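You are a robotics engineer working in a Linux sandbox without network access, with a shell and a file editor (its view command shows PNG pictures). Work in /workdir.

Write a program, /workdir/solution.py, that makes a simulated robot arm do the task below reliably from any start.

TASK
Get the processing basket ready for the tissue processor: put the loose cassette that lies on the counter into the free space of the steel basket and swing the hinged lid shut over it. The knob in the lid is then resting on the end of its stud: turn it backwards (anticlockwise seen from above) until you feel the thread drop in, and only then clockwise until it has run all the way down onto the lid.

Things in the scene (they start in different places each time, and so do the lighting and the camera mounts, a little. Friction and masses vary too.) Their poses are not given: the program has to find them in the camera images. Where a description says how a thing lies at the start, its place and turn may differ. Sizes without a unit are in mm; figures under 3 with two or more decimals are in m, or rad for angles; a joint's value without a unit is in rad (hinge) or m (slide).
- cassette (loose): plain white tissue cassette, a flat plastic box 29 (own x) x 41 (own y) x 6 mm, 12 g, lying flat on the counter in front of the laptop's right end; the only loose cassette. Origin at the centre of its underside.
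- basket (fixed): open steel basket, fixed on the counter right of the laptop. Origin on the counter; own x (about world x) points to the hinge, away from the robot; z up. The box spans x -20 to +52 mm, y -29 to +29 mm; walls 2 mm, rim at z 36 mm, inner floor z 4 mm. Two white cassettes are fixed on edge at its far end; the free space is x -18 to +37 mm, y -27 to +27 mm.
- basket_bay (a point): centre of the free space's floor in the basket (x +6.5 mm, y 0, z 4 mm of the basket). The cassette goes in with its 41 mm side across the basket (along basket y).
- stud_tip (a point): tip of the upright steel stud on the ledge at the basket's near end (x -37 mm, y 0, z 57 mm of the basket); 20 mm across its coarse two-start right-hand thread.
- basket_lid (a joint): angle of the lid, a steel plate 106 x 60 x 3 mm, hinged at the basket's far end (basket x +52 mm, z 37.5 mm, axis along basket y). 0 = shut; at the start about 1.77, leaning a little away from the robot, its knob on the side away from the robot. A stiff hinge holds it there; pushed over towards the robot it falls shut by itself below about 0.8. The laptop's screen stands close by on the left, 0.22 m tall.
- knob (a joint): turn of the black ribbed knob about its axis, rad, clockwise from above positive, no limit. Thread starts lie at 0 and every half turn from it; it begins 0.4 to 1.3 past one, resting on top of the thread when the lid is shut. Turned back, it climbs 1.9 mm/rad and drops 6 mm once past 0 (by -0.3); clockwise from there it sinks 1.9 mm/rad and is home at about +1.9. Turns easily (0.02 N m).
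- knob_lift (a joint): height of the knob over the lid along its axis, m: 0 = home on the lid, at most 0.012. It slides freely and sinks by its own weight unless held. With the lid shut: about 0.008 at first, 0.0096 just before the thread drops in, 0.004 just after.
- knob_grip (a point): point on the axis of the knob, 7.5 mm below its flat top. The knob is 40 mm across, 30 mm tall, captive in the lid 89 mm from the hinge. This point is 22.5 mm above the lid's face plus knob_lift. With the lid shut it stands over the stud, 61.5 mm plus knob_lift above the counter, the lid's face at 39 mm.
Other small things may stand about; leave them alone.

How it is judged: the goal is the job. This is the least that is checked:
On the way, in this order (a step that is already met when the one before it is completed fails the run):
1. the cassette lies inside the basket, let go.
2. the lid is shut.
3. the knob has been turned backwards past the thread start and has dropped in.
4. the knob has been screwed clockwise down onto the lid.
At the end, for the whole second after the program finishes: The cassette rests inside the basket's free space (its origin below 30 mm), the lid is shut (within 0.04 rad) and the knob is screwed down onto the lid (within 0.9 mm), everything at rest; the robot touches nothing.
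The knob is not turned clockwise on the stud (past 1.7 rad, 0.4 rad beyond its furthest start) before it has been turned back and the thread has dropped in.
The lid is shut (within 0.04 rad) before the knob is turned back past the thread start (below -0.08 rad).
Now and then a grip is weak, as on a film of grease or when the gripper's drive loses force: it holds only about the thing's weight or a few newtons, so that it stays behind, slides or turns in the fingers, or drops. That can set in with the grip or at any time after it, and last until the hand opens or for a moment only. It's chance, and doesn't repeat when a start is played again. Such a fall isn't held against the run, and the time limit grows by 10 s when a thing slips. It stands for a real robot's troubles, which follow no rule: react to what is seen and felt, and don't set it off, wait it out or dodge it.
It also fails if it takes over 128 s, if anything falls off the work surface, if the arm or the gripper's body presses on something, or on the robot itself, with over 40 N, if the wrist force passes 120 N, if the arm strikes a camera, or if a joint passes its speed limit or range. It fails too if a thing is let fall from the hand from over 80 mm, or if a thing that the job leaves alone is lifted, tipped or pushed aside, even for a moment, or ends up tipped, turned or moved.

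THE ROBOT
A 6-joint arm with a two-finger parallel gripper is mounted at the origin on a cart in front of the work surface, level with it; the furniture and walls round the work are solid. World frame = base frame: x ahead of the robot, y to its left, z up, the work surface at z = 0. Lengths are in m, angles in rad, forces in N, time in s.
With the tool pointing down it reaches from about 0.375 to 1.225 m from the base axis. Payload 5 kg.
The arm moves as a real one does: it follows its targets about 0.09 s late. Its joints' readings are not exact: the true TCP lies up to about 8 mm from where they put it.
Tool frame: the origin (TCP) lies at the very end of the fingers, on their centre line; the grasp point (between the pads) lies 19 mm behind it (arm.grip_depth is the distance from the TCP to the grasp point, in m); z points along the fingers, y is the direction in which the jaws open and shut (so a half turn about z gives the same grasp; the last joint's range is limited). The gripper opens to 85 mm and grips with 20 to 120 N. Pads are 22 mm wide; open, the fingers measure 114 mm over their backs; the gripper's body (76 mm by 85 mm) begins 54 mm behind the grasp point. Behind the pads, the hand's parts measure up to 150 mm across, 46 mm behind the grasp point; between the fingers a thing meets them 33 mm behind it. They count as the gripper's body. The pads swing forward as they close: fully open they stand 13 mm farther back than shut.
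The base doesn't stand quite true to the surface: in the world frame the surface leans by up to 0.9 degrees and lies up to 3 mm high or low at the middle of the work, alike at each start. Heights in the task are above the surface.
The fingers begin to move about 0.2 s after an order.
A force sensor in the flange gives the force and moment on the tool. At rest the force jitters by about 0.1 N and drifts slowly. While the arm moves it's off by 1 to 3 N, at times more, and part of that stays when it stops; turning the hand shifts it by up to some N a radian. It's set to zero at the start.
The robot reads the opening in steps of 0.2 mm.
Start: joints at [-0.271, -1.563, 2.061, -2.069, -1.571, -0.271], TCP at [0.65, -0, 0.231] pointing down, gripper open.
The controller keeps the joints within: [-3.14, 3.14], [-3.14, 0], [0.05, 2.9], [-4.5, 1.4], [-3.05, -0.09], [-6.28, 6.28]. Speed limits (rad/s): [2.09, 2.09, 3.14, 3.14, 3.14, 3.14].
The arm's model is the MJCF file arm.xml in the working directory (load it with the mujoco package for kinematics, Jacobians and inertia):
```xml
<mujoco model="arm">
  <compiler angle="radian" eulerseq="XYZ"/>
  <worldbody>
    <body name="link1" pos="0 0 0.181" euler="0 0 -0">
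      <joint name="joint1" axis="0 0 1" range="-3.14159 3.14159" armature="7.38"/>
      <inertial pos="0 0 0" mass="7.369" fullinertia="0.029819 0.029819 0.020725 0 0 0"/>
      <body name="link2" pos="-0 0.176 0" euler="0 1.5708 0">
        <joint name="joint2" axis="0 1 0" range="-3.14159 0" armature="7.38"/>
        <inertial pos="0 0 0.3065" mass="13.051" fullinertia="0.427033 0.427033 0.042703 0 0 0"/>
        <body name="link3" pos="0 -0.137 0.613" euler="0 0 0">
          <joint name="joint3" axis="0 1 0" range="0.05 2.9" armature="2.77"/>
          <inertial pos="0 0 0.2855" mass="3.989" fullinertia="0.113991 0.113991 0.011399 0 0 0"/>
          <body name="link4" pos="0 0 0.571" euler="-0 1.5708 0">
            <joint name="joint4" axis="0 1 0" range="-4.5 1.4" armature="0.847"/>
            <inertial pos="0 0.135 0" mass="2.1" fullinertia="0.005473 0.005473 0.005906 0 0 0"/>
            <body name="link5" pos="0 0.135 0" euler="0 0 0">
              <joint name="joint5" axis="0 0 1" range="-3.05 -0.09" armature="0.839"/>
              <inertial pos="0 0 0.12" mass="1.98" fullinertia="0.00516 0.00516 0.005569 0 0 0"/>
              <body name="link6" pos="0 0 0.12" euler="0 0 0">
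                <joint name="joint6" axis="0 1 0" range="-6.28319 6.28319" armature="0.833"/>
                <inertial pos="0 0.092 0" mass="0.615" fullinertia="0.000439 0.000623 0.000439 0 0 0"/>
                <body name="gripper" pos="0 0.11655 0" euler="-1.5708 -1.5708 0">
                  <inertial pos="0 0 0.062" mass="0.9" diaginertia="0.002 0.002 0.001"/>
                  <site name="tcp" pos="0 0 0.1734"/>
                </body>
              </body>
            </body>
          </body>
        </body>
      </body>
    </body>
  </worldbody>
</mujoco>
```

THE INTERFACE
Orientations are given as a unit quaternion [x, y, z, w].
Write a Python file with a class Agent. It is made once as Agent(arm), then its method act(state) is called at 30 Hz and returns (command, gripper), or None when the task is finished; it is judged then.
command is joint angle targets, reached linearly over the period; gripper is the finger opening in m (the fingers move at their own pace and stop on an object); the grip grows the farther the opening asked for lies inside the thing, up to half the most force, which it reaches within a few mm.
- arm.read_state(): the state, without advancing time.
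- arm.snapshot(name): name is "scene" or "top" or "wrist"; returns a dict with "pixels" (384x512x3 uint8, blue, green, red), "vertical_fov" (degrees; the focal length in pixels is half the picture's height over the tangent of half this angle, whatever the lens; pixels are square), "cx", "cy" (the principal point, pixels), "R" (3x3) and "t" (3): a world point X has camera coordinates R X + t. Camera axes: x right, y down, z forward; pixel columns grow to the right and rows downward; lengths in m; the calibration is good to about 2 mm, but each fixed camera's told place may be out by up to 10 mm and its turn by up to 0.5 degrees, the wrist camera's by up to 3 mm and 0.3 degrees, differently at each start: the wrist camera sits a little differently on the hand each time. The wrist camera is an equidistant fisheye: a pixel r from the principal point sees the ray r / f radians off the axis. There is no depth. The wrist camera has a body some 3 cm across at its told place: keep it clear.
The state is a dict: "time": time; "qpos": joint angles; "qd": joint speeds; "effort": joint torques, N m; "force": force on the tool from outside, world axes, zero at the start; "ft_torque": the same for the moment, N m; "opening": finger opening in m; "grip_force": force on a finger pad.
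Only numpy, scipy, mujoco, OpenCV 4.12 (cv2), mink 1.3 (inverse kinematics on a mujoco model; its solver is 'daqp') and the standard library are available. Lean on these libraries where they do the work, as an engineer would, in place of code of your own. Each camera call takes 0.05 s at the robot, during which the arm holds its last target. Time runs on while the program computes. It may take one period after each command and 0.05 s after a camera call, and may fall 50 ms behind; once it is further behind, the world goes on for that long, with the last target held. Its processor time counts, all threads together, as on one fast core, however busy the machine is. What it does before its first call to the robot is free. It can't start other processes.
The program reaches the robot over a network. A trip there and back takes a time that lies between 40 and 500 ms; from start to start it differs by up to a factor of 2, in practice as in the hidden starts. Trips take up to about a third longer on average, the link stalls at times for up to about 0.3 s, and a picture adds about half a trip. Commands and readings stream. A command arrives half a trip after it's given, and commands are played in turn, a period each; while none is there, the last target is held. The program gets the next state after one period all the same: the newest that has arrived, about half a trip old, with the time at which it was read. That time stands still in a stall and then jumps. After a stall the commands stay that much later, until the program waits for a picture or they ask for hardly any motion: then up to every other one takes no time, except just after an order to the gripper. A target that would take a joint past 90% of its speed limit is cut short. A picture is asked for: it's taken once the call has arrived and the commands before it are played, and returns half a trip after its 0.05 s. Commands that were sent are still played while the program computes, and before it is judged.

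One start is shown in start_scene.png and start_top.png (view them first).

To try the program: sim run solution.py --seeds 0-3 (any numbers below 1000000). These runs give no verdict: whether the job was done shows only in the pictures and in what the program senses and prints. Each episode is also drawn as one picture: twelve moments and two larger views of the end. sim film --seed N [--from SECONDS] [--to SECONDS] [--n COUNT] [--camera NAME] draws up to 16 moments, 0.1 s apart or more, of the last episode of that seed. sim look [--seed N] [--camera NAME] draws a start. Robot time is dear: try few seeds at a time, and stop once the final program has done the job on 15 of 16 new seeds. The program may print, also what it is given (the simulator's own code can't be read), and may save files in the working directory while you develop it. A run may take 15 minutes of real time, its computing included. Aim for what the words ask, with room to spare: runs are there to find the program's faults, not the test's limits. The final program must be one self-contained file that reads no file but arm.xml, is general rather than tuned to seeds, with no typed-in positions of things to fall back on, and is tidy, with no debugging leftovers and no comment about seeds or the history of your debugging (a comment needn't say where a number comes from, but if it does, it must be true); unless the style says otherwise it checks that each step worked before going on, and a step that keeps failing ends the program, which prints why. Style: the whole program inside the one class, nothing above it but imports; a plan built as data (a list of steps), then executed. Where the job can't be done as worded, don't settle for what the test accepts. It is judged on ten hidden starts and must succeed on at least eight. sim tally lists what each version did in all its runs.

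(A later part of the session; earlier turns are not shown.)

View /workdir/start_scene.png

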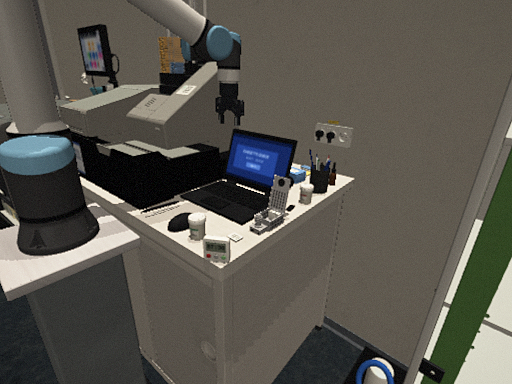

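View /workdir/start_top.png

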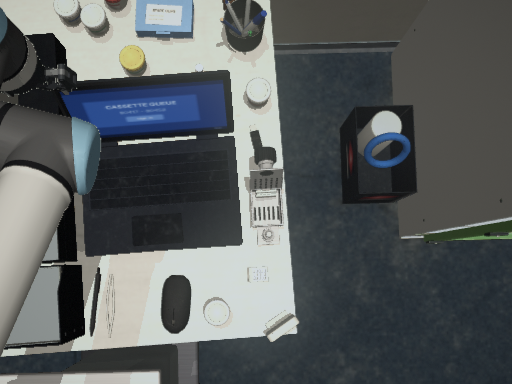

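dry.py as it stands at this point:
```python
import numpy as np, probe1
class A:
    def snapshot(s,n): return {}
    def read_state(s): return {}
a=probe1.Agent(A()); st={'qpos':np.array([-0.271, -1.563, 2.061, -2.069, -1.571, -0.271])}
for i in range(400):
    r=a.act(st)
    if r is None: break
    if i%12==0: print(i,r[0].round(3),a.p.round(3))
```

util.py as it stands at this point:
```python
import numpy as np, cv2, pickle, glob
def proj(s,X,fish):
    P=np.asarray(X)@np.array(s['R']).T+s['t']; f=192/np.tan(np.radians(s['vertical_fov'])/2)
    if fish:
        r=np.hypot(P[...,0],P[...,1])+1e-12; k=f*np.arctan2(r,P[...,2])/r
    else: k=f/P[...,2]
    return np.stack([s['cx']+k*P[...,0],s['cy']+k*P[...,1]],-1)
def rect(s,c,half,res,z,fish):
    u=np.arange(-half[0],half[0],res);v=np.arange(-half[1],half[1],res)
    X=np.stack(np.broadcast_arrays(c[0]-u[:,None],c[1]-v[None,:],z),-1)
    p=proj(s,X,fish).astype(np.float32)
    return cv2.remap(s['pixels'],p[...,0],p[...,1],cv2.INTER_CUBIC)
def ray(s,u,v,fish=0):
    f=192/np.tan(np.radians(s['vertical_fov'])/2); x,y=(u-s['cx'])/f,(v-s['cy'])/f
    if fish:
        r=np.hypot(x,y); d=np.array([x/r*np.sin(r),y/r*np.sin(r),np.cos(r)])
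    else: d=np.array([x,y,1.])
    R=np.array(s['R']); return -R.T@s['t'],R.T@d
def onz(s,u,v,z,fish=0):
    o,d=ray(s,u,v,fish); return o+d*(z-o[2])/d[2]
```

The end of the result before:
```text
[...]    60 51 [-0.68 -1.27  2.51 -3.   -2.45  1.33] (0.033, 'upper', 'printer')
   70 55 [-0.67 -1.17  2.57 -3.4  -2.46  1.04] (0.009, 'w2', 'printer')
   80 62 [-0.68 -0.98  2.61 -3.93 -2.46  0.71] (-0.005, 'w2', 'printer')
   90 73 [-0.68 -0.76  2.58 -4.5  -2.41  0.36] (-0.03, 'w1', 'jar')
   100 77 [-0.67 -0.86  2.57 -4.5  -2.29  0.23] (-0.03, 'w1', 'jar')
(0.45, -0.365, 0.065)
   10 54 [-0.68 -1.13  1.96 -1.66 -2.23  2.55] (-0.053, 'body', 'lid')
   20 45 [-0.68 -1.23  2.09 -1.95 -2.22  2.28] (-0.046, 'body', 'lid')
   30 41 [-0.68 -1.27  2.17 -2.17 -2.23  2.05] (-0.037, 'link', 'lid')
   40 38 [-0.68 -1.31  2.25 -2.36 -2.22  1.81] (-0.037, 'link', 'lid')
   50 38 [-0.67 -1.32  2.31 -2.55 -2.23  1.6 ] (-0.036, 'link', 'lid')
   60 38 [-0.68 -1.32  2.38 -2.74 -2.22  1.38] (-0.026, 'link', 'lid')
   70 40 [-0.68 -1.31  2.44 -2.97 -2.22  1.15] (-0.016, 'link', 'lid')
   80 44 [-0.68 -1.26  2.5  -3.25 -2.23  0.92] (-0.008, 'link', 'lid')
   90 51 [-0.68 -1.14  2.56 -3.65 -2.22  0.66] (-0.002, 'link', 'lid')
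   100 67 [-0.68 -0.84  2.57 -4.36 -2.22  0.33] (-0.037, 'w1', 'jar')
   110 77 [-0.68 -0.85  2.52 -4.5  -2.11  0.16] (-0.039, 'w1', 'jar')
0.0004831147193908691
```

```bash
cd /workdir; cat > probe2.py <<'E'
import numpy as np, pickle, time, mujoco, mink
from scipy.spatial.transform import Rotation as Rot
VIEWS=[([.56,-.12,.31,90,0],2.2,.085),([.45,-.10,.30,90,0],1,.085),([.40,-.12,.30,50,12],1,.085),([.46,-.30,.22,60,35],1.5,.085),([.44,-.335,.13,75,48],1.2,.085),([.42,-.335,.14,40,48],1.2,.085),([.36,-.27,.12,45,45],1.2,.085),([.35,-.28,.07,45,50],1,.05),([.35,-.28,.07,45,50],.8,.0),([.46,-.30,.22,60,35],1.5,.0)]
class Agent:
    def __init__(s, arm):
        s.arm=arm; s.m=mujoco.MjModel.from_xml_path('arm.xml'); s.c=mink.Configuration(s.m)
        s.task=mink.FrameTask('tcp','site',1.,1.); s.g=s.run(); s.grip=.085; s.log=[]; s.id='%d'%(time.time()*1000%1e9)
    def act(s, st):
        s.st=st; r=next(s.g,None)
        if r is not None:
            with open('data/l2_%s.txt'%s.id,'a') as f: print(st['time'],*st['qpos'],*st['effort'],*st['force'],*st['ft_torque'],st['opening'],*r[0],r[1],file=f)
        return r
    def ik(s,p):
        R=Rot.from_euler('ZYZ',[p[3],p[4],180],degrees=True).as_matrix()@np.diag([1,-1,-1.])
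        s.task.set_target(mink.SE3.from_rotation_and_translation(mink.SO3.from_matrix(R),p[:3]))
        for i in range(3): s.c.integrate_inplace(mink.solve_ik(s.c,[s.task],1.,'daqp',1e-9),1.)
        s.p=p; return s.c.q.copy(), s.grip
    def move(s,p,T):
        a=s.p.copy(); p=np.array(p,float); n=int(T*30)
        for i in range(1,n+1):
            u=i/n; yield s.ik(a+(p-a)*(10*u**3-15*u**4+6*u**5))
        for i in range(9): yield s.ik(p)
    def run(s):
        s.c.update(s.st['qpos']); s.p=np.array([.65,0,.2313,180,0])
        d={'top':s.arm.snapshot('top'),'scene':s.arm.snapshot('scene'),'w':[]}
        yield from s.move([.62,-.03,.31,180,0],1.)
        for p,T,s.grip in VIEWS:
            yield from s.move(p,T)
            w=s.arm.snapshot('wrist'); w['p']=p; w['st']=s.arm.read_state(); d['w'].append(w)
            if p[2]<.1: w['top']=s.arm.snapshot('top'); w['scene']=s.arm.snapshot('scene')
        pickle.dump(d,open('data/p2_%s.pkl'%s.id,'wb'))
        yield from s.move([.40,-.335,.10,50,47],1.5)
        q=s.c.q.copy(); e=[]
        while q[0]>-.80:
            q=q-[(.04 if q[0]>-.66 else .006)/30,0,0,0,0,0]; yield q,s.grip
            if q[0]<-.665:
                e.append(s.st['effort'][0])
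                if len(e)>12 and np.mean(e[-2:])<np.median(e)-2.: break
        print('stopped',q,s.st['qpos'],np.round(e[-20:],2))
        for i in range(30):
            q=q+[.001,0,0,0,0,0]; yield q,s.grip
E
cat > dry.py <<'E'
import numpy as np, probe2, world
class A:
    def snapshot(s,n): return {}
    def read_state(s): return {}
w=world.W()
a=probe2.Agent(A()); a.id='dry'; st={'time':0,'qpos':np.array([-0.271, -1.563, 2.061, -2.069, -1.571, -0.271]),'effort':np.zeros(6),'force':[0]*3,'ft_torque':[0]*3,'opening':0}
for i in range(620):
    r=a.act(st)
    if r is None: break
    if i%15==0: print(i,r[0].round(3),a.p.round(3),w.clear(r[0]))
E
python dry.py; rm data/*dry*
```

```text
0 [-0.271 -1.563  2.061 -2.069 -1.571 -0.271] [  0.65   -0.      0.231 180.      0.   ] (0.003, 'link', 'hood')
15 [-0.305 -1.627  2.037 -1.981 -1.571 -0.305] [ 6.33e-01 -1.70e-02  2.76e-01  1.80e+02  0.00e+00] (0.02, 'link', 'hood')
30 [-0.332 -1.673  2.013 -1.912 -1.571 -0.332] [ 6.2e-01 -3.0e-02  3.1e-01  1.8e+02  0.0e+00] (0.0, 'link', 'hood')
45 [-0.334 -1.674  2.014 -1.912 -1.571 -0.318] [ 6.1900e-01 -3.1000e-02  3.1000e-01  1.7909e+02  0.0000e+00] (0.034, 'link', 'hood')
60 [-0.37  -1.693  2.031 -1.909 -1.571 -0.04 ] [ 6.07000e-01 -4.90000e-02  3.10000e-01  1.61111e+02  0.00000e+00] (0.049, 'link', 'hood')
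75 [-0.445 -1.729  2.062 -1.903 -1.571  0.518] [ 5.83000e-01 -8.50000e-02  3.10000e-01  1.24872e+02  0.00000e+00] (0.072, 'upper', 'printer')
90 [-0.506 -1.755  2.082 -1.898 -1.571  0.958] [ 0.564 -0.114  0.31  96.089  0.   ] (0.063, 'upper', 'printer')
105 [-0.52  -1.76   2.086 -1.897 -1.571  1.051] [ 0.56 -0.12  0.31 90.    0.  ] (0.061, 'upper', 'printer')
120 [-0.526 -1.777  2.102 -1.895 -1.571  1.045] [ 0.55  -0.118  0.309 90.     0.   ] (0.06, 'upper', 'printer')
135 [-0.593 -1.95   2.233 -1.854 -1.571  0.978] [ 0.463 -0.102  0.301 90.     0.   ] (0.05, 'upper', 'printer')
150 [-0.606 -1.978  2.251 -1.844 -1.571  0.965] [ 0.45 -0.1   0.3  90.    0.  ] (0.048, 'upper', 'printer')
165 [-0.594 -2.011  2.276 -1.862 -1.645  1.238] [ 0.431 -0.108  0.3   74.941  4.518] (0.049, 'upper', 'printer')
180 [-0.569 -2.012  2.275 -1.807 -1.778  1.701] [ 0.4   -0.12   0.3   50.107 11.968] (0.053, 'upper', 'printer')
195 [-0.569 -2.01   2.275 -1.808 -1.781  1.702] [ 0.4   -0.121  0.3   50.061 12.141] (0.053, 'upper', 'printer')
210 [-0.574 -1.882  2.274 -1.94  -1.923  1.637] [ 0.421 -0.184  0.271 53.565 20.2  ] (0.052, 'upper', 'printer')
225 [-0.589 -1.675  2.276 -2.202 -2.142  1.514] [ 0.454 -0.282  0.228 59.023 32.752] (0.05, 'upper', 'printer')
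240 [-0.593 -1.636  2.276 -2.259 -2.18   1.487] [ 0.46 -0.3   0.22 60.   35.  ] (0.05, 'upper', 'printer')
255 [-0.59  -1.618  2.306 -2.334 -2.208  1.444] [ 0.457 -0.305  0.208 62.024 36.754] (0.05, 'upper', 'printer')
270 [-0.592 -1.467  2.455 -2.841 -2.329  1.172] [ 0.443 -0.329  0.145 72.442 45.783] (0.031, 'link', 'lid')
285 [-0.597 -1.409  2.488 -3.    -2.349  1.09 ] [ 0.44  -0.335  0.13  75.    48.   ] (0.019, 'link', 'lid')
300 [-0.59  -1.418  2.46  -2.876 -2.376  1.212] [ 0.437 -0.335  0.131 70.277 48.   ] (0.015, 'link', 'lid')
315 [-0.598 -1.431  2.293 -2.247 -2.393  1.822] [ 0.423 -0.335  0.138 45.968 48.   ] (0.015, 'link', 'lid')
330 [-0.61  -1.423  2.25  -2.117 -2.371  1.953] [ 0.42  -0.335  0.14  40.    48.   ] (0.02, 'link', 'lid')
345 [-0.607 -1.44   2.277 -2.139 -2.367  1.939] [ 0.412 -0.326  0.137 40.675 47.595] (0.025, 'link', 'lid')
360 [-0.589 -1.525  2.409 -2.244 -2.343  1.868] [ 0.37  -0.281  0.123 44.147 45.512] (0.05, 'upper', 'printer')
375 [-0.584 -1.546  2.44  -2.267 -2.336  1.852] [ 0.36 -0.27  0.12 45.   45.  ] (0.051, 'upper', 'printer')
390 [-0.582 -1.519  2.449 -2.295 -2.353  1.859] [ 0.358 -0.272  0.11  45.    46.049] (0.051, 'upper', 'printer')
405 [-0.578 -1.411  2.474 -2.395 -2.415  1.886] [ 0.35  -0.28   0.072 45.    49.823] (0.05, 'upper', 'printer')
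420 [-0.578 -1.406  2.475 -2.399 -2.418  1.887] [ 0.35 -0.28  0.07 45.   50.  ] (0.05, 'upper', 'printer')
435 [-0.578 -1.406  2.475 -2.399 -2.418  1.887] [ 0.35 -0.28  0.07 45.   50.  ] (0.0, 'link', 'laptop')
450 [-0.578 -1.406  2.475 -2.399 -2.418  1.887] [ 0.35 -0.28  0.07 45.   50.  ] (0.05, 'upper', 'printer')
465 [-0.576 -1.454  2.454 -2.387 -2.389  1.821] [ 0.366 -0.283  0.092 47.23  47.77 ] (0.051, 'upper', 'printer')
480 [-0.583 -1.594  2.346 -2.311 -2.255  1.588] [ 0.429 -0.294  0.178 55.803 39.197] (0.051, 'upper', 'printer')
495 [-0.593 -1.636  2.277 -2.259 -2.18   1.487] [ 0.46  -0.3    0.22  59.988 35.012] (0.05, 'upper', 'printer')
510 [-0.593 -1.635  2.277 -2.26  -2.181  1.488] [ 0.46  -0.3    0.219 59.939 35.073] (0.05, 'upper', 'printer')
525 [-0.601 -1.567  2.328 -2.345 -2.256  1.551] [ 0.439 -0.312  0.177 56.435 39.278] (0.048, 'upper', 'printer')
540 [-0.621 -1.429  2.386 -2.466 -2.369  1.657] [ 0.406 -0.332  0.112 50.977 45.827] (0.019, 'link', 'lid')
555 [-0.625 -1.4    2.393 -2.485 -2.388  1.677] [ 0.4   -0.335  0.1   50.    47.   ] (0.02, 'link', 'lid')
570 [-0.639 -1.4    2.393 -2.485 -2.388  1.677] [ 0.4   -0.335  0.1   50.    47.   ] (0.02, 'link', 'lid')
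585 [-0.659 -1.4    2.393 -2.485 -2.388  1.677] [ 0.4   -0.335  0.1   50.    47.   ] (0.022, 'link', 'lid')
600 [-0.664 -1.4    2.393 -2.485 -2.388  1.677] [ 0.4   -0.335  0.1   50.    47.   ] (0.023, 'link', 'lid')
615 [-0.667 -1.4    2.393 -2.485 -2.388  1.677] [ 0.4   -0.335  0.1   50.    47.   ] (0.024, 'link', 'lid')
```

```bash
cd /workdir; time sim run probe2.py --seeds 0-1; python -c "
from util import *
for i,f in enumerate(sorted(glob.glob('data/p2*'))):
    d=pickle.load(open(f,'rb')); a=[w['pixels'] for w in d['w']]+[d['w'][7]['top']['pixels'],d['w'][7]['scene']['pixels']]
    cv2.imwrite(f'm{i}.png',np.vstack([np.hstack(a[j:j+4]) for j in (0,4,8)]))
"
```

View /workdir/m0.png

View /workdir/m1.png

```text
seed 0: stopped at 27.87 s: the arm or the gripper's body pressed on something with over 40 N (arm upper on cassette_printer_c6) (27.87 s)
  peaks (forces smoothed over 0.04 s; joint_speed as a share of its limit): {'wrist_N': 1.6, 'joint_speed': 0.45}
seed 1: stopped at 25.66 s: the arm or the gripper's body pressed on something with over 40 N (arm upper on cassette_printer_c6) (25.66 s)
  peaks (forces smoothed over 0.04 s; joint_speed as a share of its limit): {'wrist_N': 1.98, 'joint_speed': 0.45}
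seed 0 drawn, picture: /workdir/pics/film_7_0.png
seed 1 drawn, picture: /workdir/pics/film_7_1.png
2 run

real	0m29.561s
user	0m0.025s
sys	0m0.000s
```

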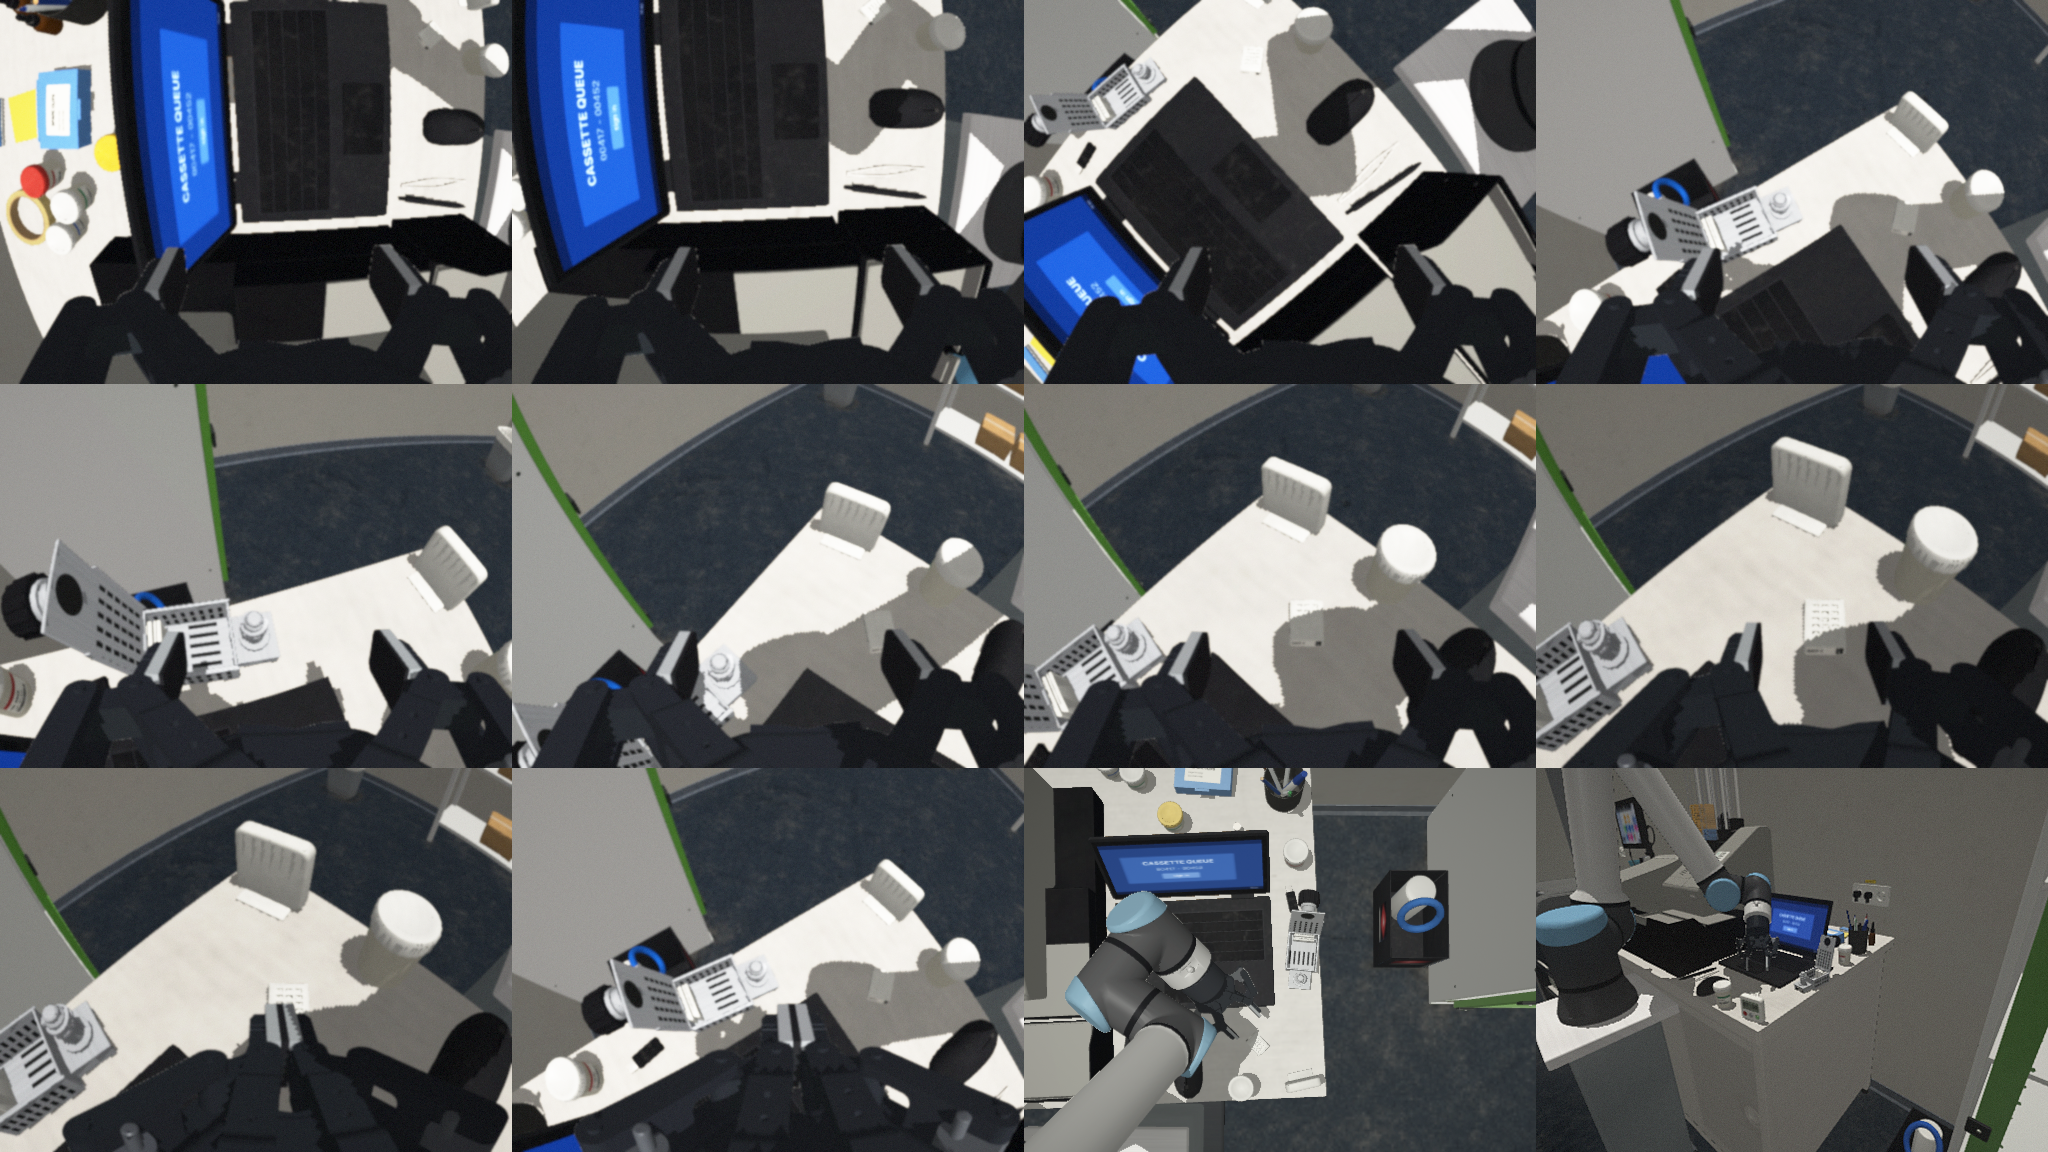

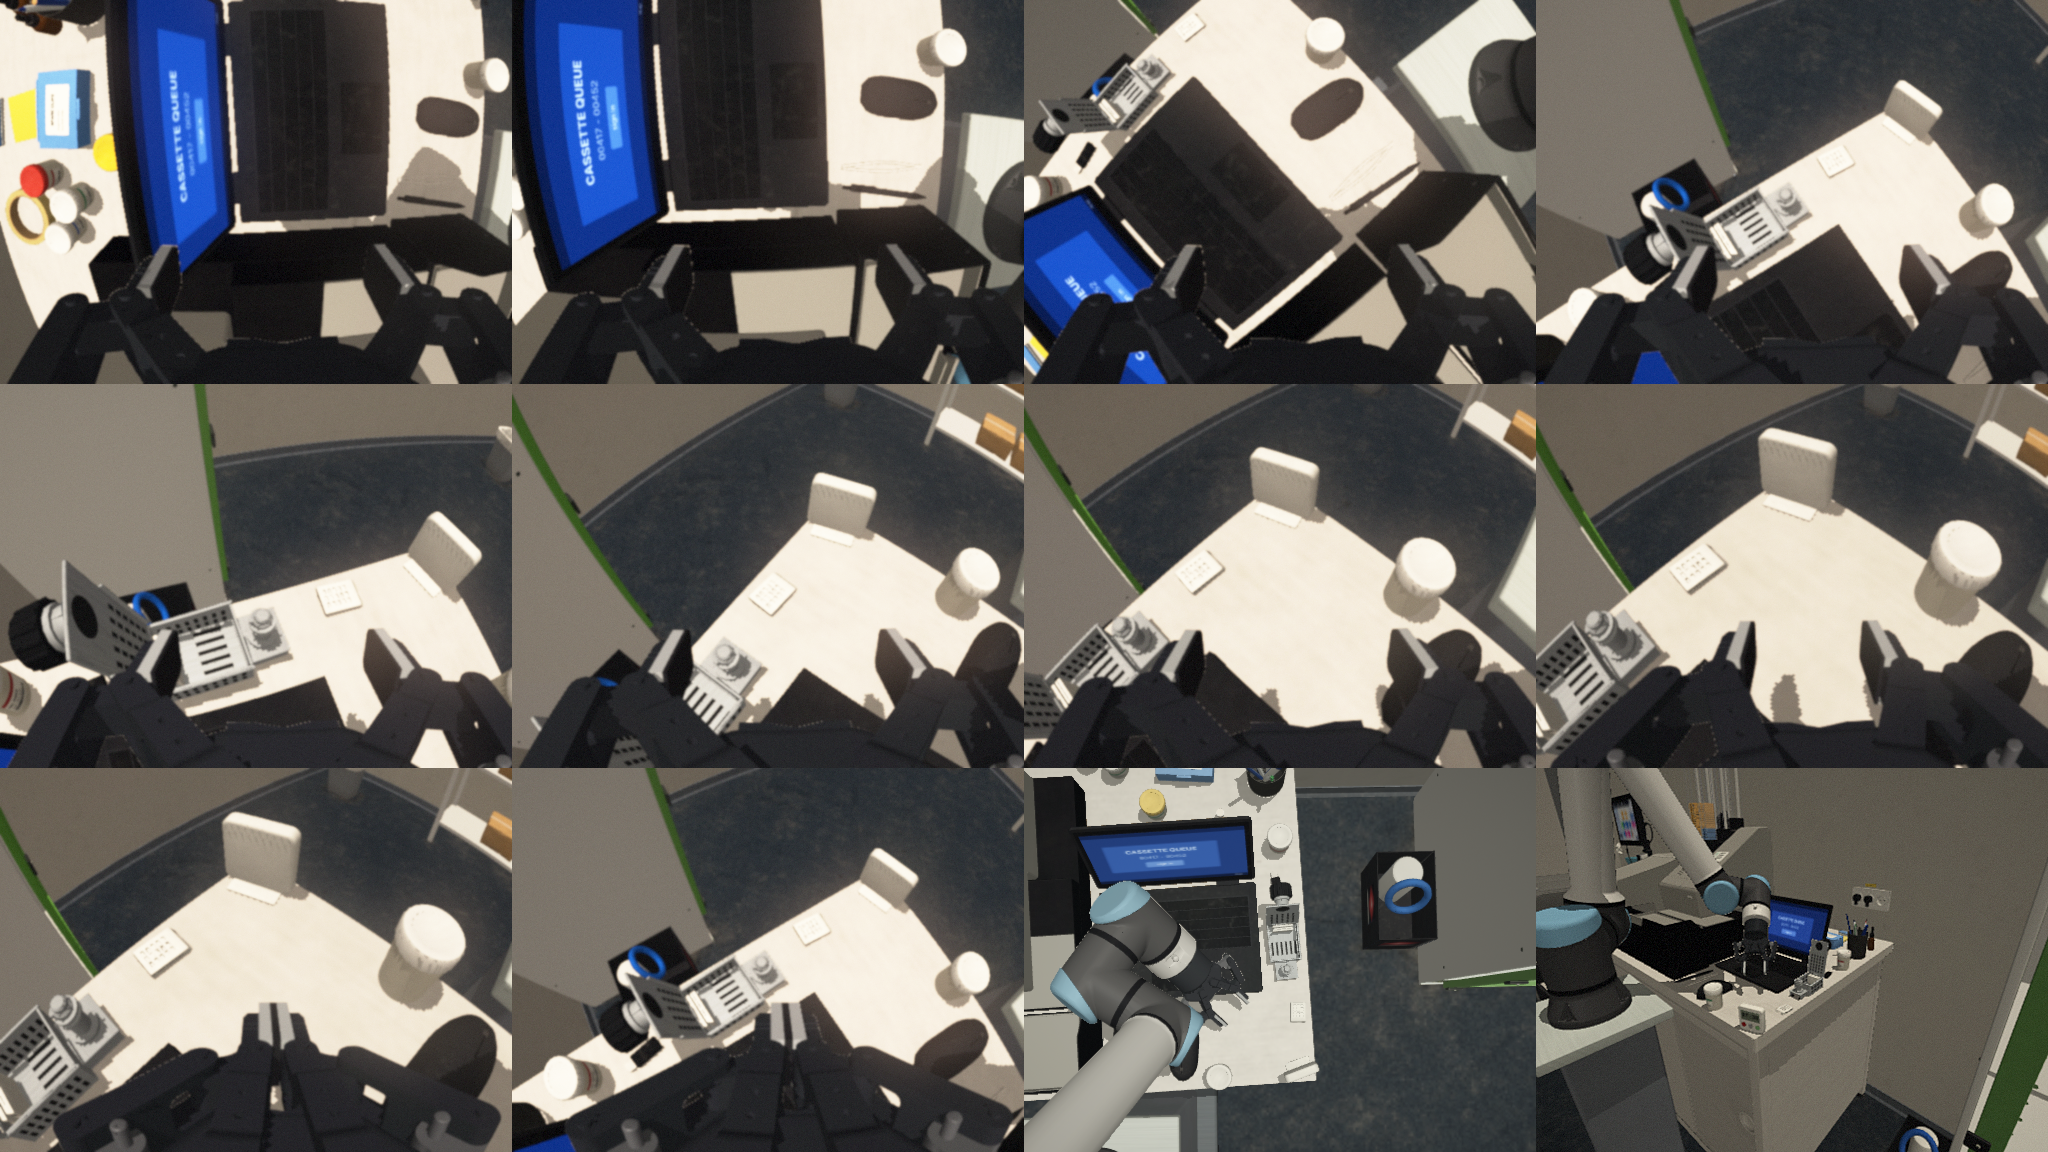

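```bash
cd /workdir; python -c "
import numpy as np,glob
np.set_printoptions(precision=4,suppress=True,linewidth=200)
for f in sorted(glob.glob('data/l2*')):
    L=np.loadtxt(f); print(L[-40::2][:,[0,1,20,7,8]])
    print(L[::25][:,[0,13,14,15,16,17,18,19]])
"; python -c "import matplotlib; print(matplotlib.__version__)"
```

```text
[[ 26.3917  -0.6249  -0.6253   0.8221 -48.1294]
 [ 26.4833  -0.6252  -0.6279   0.2449 -45.6129]
 [ 26.55    -0.6253  -0.6306  -0.0741 -44.077 ]
 [ 26.5833  -0.6253  -0.6333  -0.1391 -43.7551]
 [ 26.65    -0.6253  -0.6359  -0.1877 -43.5441]
 [ 26.725   -0.6253  -0.6386  -0.1995 -43.5074]
 [ 26.7917  -0.6256  -0.6413  -3.2041 -43.1328]
 [ 26.8833  -0.628   -0.6439  -1.0439 -43.415 ]
 [ 26.9167  -0.6293  -0.6466  -0.04   -43.4607]
 [ 26.9167  -0.6293  -0.6493  -0.04   -43.4607]
 [ 26.9167  -0.6293  -0.6519  -0.04   -43.4607]
 [ 27.15    -0.6369  -0.6546  -0.4413 -43.4978]
 [ 27.2167  -0.639   -0.6573   2.3179 -43.8476]
 [ 27.2417  -0.6394  -0.6599   1.6038 -43.753 ]
 [ 27.3167  -0.64    -0.6615  -2.8055 -43.1994]
 [ 27.3667  -0.6411  -0.6619  -1.9902 -43.3053]
 [ 27.4333  -0.6433  -0.6623  -0.8006 -43.4488]
 [ 27.5417  -0.6476  -0.6627  -0.3495 -43.5199]
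 [ 27.625   -0.6509  -0.6631  -0.3212 -43.528 ]
 [ 27.675   -0.6529  -0.6635  -0.3026 -43.524 ]]
[[  0.       0.       0.       0.      -0.0001  -0.0011   0.0006   0.0855]
 [  1.5917  -0.2953   1.4906  -0.169    0.0261  -0.0115   0.0121   0.085 ]
 [  2.4333  -0.503    0.5229  -1.1953   0.0067   0.0031   0.01     0.085 ]
 [  3.2917   2.7339  -0.5926  -0.6618  -0.0252  -0.0775  -0.0232   0.085 ]
 [  4.125    5.6254  -7.8521  -0.6409  -0.2498  -0.1804  -0.04     0.085 ]
 [  5.425    5.2131  -7.4937  -0.2287  -0.2697  -0.2048  -0.0615   0.085 ]
 [  6.2667   3.5909  -8.2218  -0.505   -0.2503  -0.0442  -0.0466   0.085 ]
 [  7.6333   4.6755  -8.3583  -0.6465  -0.1726  -0.1962  -0.0298   0.085 ]
 [  8.95     2.5077 -11.5136   0.5709  -0.0703  -0.3654   0.0377   0.085 ]
 [  9.7833   2.8557 -10.6811   0.57     0.2817  -0.5227   0.0732   0.085 ]
 [ 11.1167   3.178  -10.2653   0.7685   0.7329  -0.6709   0.1024   0.085 ]
 [ 11.9083   5.5882 -10.3022   2.5485   0.9149  -0.6404   0.1431   0.085 ]
 [ 13.2417   5.2361  -8.968    1.3085   1.2506  -0.4998   0.1248   0.085 ]
 [ 14.075    3.7106 -10.7844   1.7761   0.9401  -1.0448   0.2049   0.085 ]
 [ 15.4083   2.2671 -13.0756   0.9634   0.6818  -1.1975   0.257    0.085 ]
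 [ 16.25     2.6214 -12.8603   1.2399   0.7234  -1.054    0.1727   0.085 ]
 [ 17.5917   1.9866 -11.1777   0.6399   0.7247  -1.0463   0.1853   0.0634]
 [ 19.85     2.2625 -12.2673   1.1797   0.8324  -1.1391   0.2129   0.0501]
 [ 20.7      2.3589 -12.1946   1.1574   0.841   -1.1472   0.2066   0.    ]
 [ 22.9333   0.7141  -9.6296   0.2624   0.9276  -1.1286   0.1667   0.    ]
 [ 23.7583   3.1616  -9.9483   0.8474   0.7609  -0.701    0.0918   0.    ]
 [ 25.2583   3.9548 -11.623    1.3241   0.7059  -0.6844   0.1158   0.    ]
 [ 26.0917   2.7357 -12.5369   1.1417   0.899   -0.9806   0.1745   0.    ]
 [ 26.9167   2.6191 -11.251    0.7623   0.8849  -1.0046   0.1838   0.    ]]
[[ 24.2417  -0.6242  -0.6253   1.0698 -48.9928]
 [ 24.3083  -0.6249  -0.6253   0.8347 -48.1304]
 [ 24.3417  -0.625   -0.6253   0.6671 -47.3707]
 [ 24.45    -0.6253  -0.6266  -0.0356 -44.3317]
 [ 24.5     -0.6253  -0.6293  -0.1532 -43.7469]
 [ 24.575   -0.6253  -0.6319  -0.1994 -43.5311]
 [ 24.6417  -0.6253  -0.6346  -0.1902 -43.5078]
 [ 24.7167  -0.6255  -0.6373  -3.2466 -43.127 ]
 [ 24.775   -0.6267  -0.6399  -1.9011 -43.3028]
 [ 24.85    -0.6293  -0.6426  -0.6563 -43.4888]
 [ 24.9     -0.6313  -0.6453  -0.4225 -43.4993]
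 [ 24.9833  -0.6346  -0.6479  -0.3134 -43.5271]
 [ 25.05    -0.6372  -0.6506   0.3328 -43.5324]
 [ 25.1083  -0.6393  -0.6533  -0.6505 -43.4815]
 [ 25.1667  -0.6414  -0.6559  -0.6648 -43.4755]
 [ 25.2417  -0.6443  -0.6586  -0.4049 -43.5047]
 [ 25.3083  -0.6469  -0.6613  -0.3369 -43.5088]
 [ 25.375   -0.6496  -0.6617  -0.3196 -43.5184]
 [ 25.4417  -0.6523  -0.6621  -0.3199 -43.5245]
 [ 25.5167  -0.6552  -0.6625  -0.3153 -43.5257]]
[[ 0.      0.      0.      0.      0.0122  0.0081  0.0046  0.0855]
 [ 1.4417  2.1963  1.0397 -1.3613 -0.0207  0.0064 -0.      0.085 ]
 [ 2.2833  0.5176  0.6035 -0.0532  0.0125 -0.0136  0.0178  0.085 ]
 [ 3.1167 -0.2864 -0.6672  0.3219  0.0064 -0.003  -0.0098  0.085 ]
 [ 3.95   -6.8028  0.5701 -1.9031 -0.0186  0.0572 -0.0989  0.085 ]
 [ 5.1583 -5.5262  1.1165  0.1852 -0.0155 -0.0372 -0.095   0.085 ]
 [ 5.9833 -8.1785  0.5228 -0.2188  0.0209  0.149  -0.103   0.085 ]
 [ 7.2    -7.3388  2.953  -0.4186  0.1574  0.0009 -0.1076  0.085 ]
 [ 8.3917 -5.4677  4.5485  1.06    0.316  -0.2409 -0.1294  0.085 ]
 [ 9.225  -4.5615  6.4685  2.1616  0.7278 -0.4143 -0.192   0.085 ]
 [10.425  -6.1224  5.7145  0.9296  0.976  -0.6073 -0.1376  0.085 ]
 [11.25   -4.5768  6.0583  1.8504  1.2494 -0.5293 -0.1399  0.085 ]
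 [12.4667 -5.5721  5.2531  1.0684  1.3978 -0.4224 -0.1341  0.085 ]
 [13.2833 -3.0069  7.9719  0.822   1.029  -1.0592 -0.1197  0.085 ]
 [14.5333 -3.7549  7.0379  0.4087  0.8864 -1.1976 -0.0897  0.085 ]
 [15.35   -3.8884  6.1425  1.2244  1.0161 -1.0214 -0.1712  0.085 ]
 [16.5167 -5.4088  6.7671  1.7223  0.9683 -1.0123 -0.1476  0.0585]
 [18.4833 -4.3433  7.4945  1.4602  1.0372 -1.1259 -0.1457  0.0501]
 [19.3083 -4.0044  7.2213  1.5779  1.0315 -1.1262 -0.1414  0.    ]
 [21.175  -4.8397  6.873  -1.5418  1.1075 -1.088  -0.1476  0.    ]
 [22.05   -4.7573  4.6785  1.4906  0.9312 -0.6143 -0.1119  0.    ]
 [23.225  -4.4654  5.1054  0.5867  1.0299 -0.6028 -0.1399  0.    ]
 [24.075  -5.1103  6.4376  0.7062  1.1133 -0.9705 -0.1341  0.    ]
 [24.9    -4.0543  6.8691  0.5542  1.0863 -0.9897 -0.1263  0.    ]]
Traceback (most recent call last):
  File "<string>", line 1, in <module>
    import matplotlib; print(matplotlib.__version__)
    ^^^^^^^^^^^^^^^^^
ModuleNotFoundError: No module named 'matplotlib'
```

```bash
cd /workdir; cat > r1.py <<'E'
from util import *
o=[]
def grid(r,c,half,res,step=.05):
    for x in np.arange(0,1,step):
        i=int(round((c[0]+half[0]-x)/res))
        if 0<=i<r.shape[0]: r[i,::3]=(0,0,255); cv2.putText(r,'%.2f'%x,(0,i),0,.4,(0,200,0))
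    for y in np.arange(-1,1,step):
        i=int(round((c[1]+half[1]-y)/res))
        if 0<=i<r.shape[1]: r[::3,i]=(0,0,255); cv2.putText(r,'%.2f'%y,(i,12),0,.4,(0,200,0))
    return r
if __name__=='__main__':
  for f in sorted(glob.glob('data/p2*')):
    d=pickle.load(open(f,'rb')); c=(.42,-.2); h=(.25,.25)
    o.append(np.hstack([grid(rect(s,c,h,.001,0,fi),c,h,.001) for s,fi in ((d['top'],0),(d['w'][2],1),(d['w'][3],1),(d['w'][6],1))]))
  cv2.imwrite('m.png',np.vstack(o))
E
python r1.py
```

View /workdir/m.png

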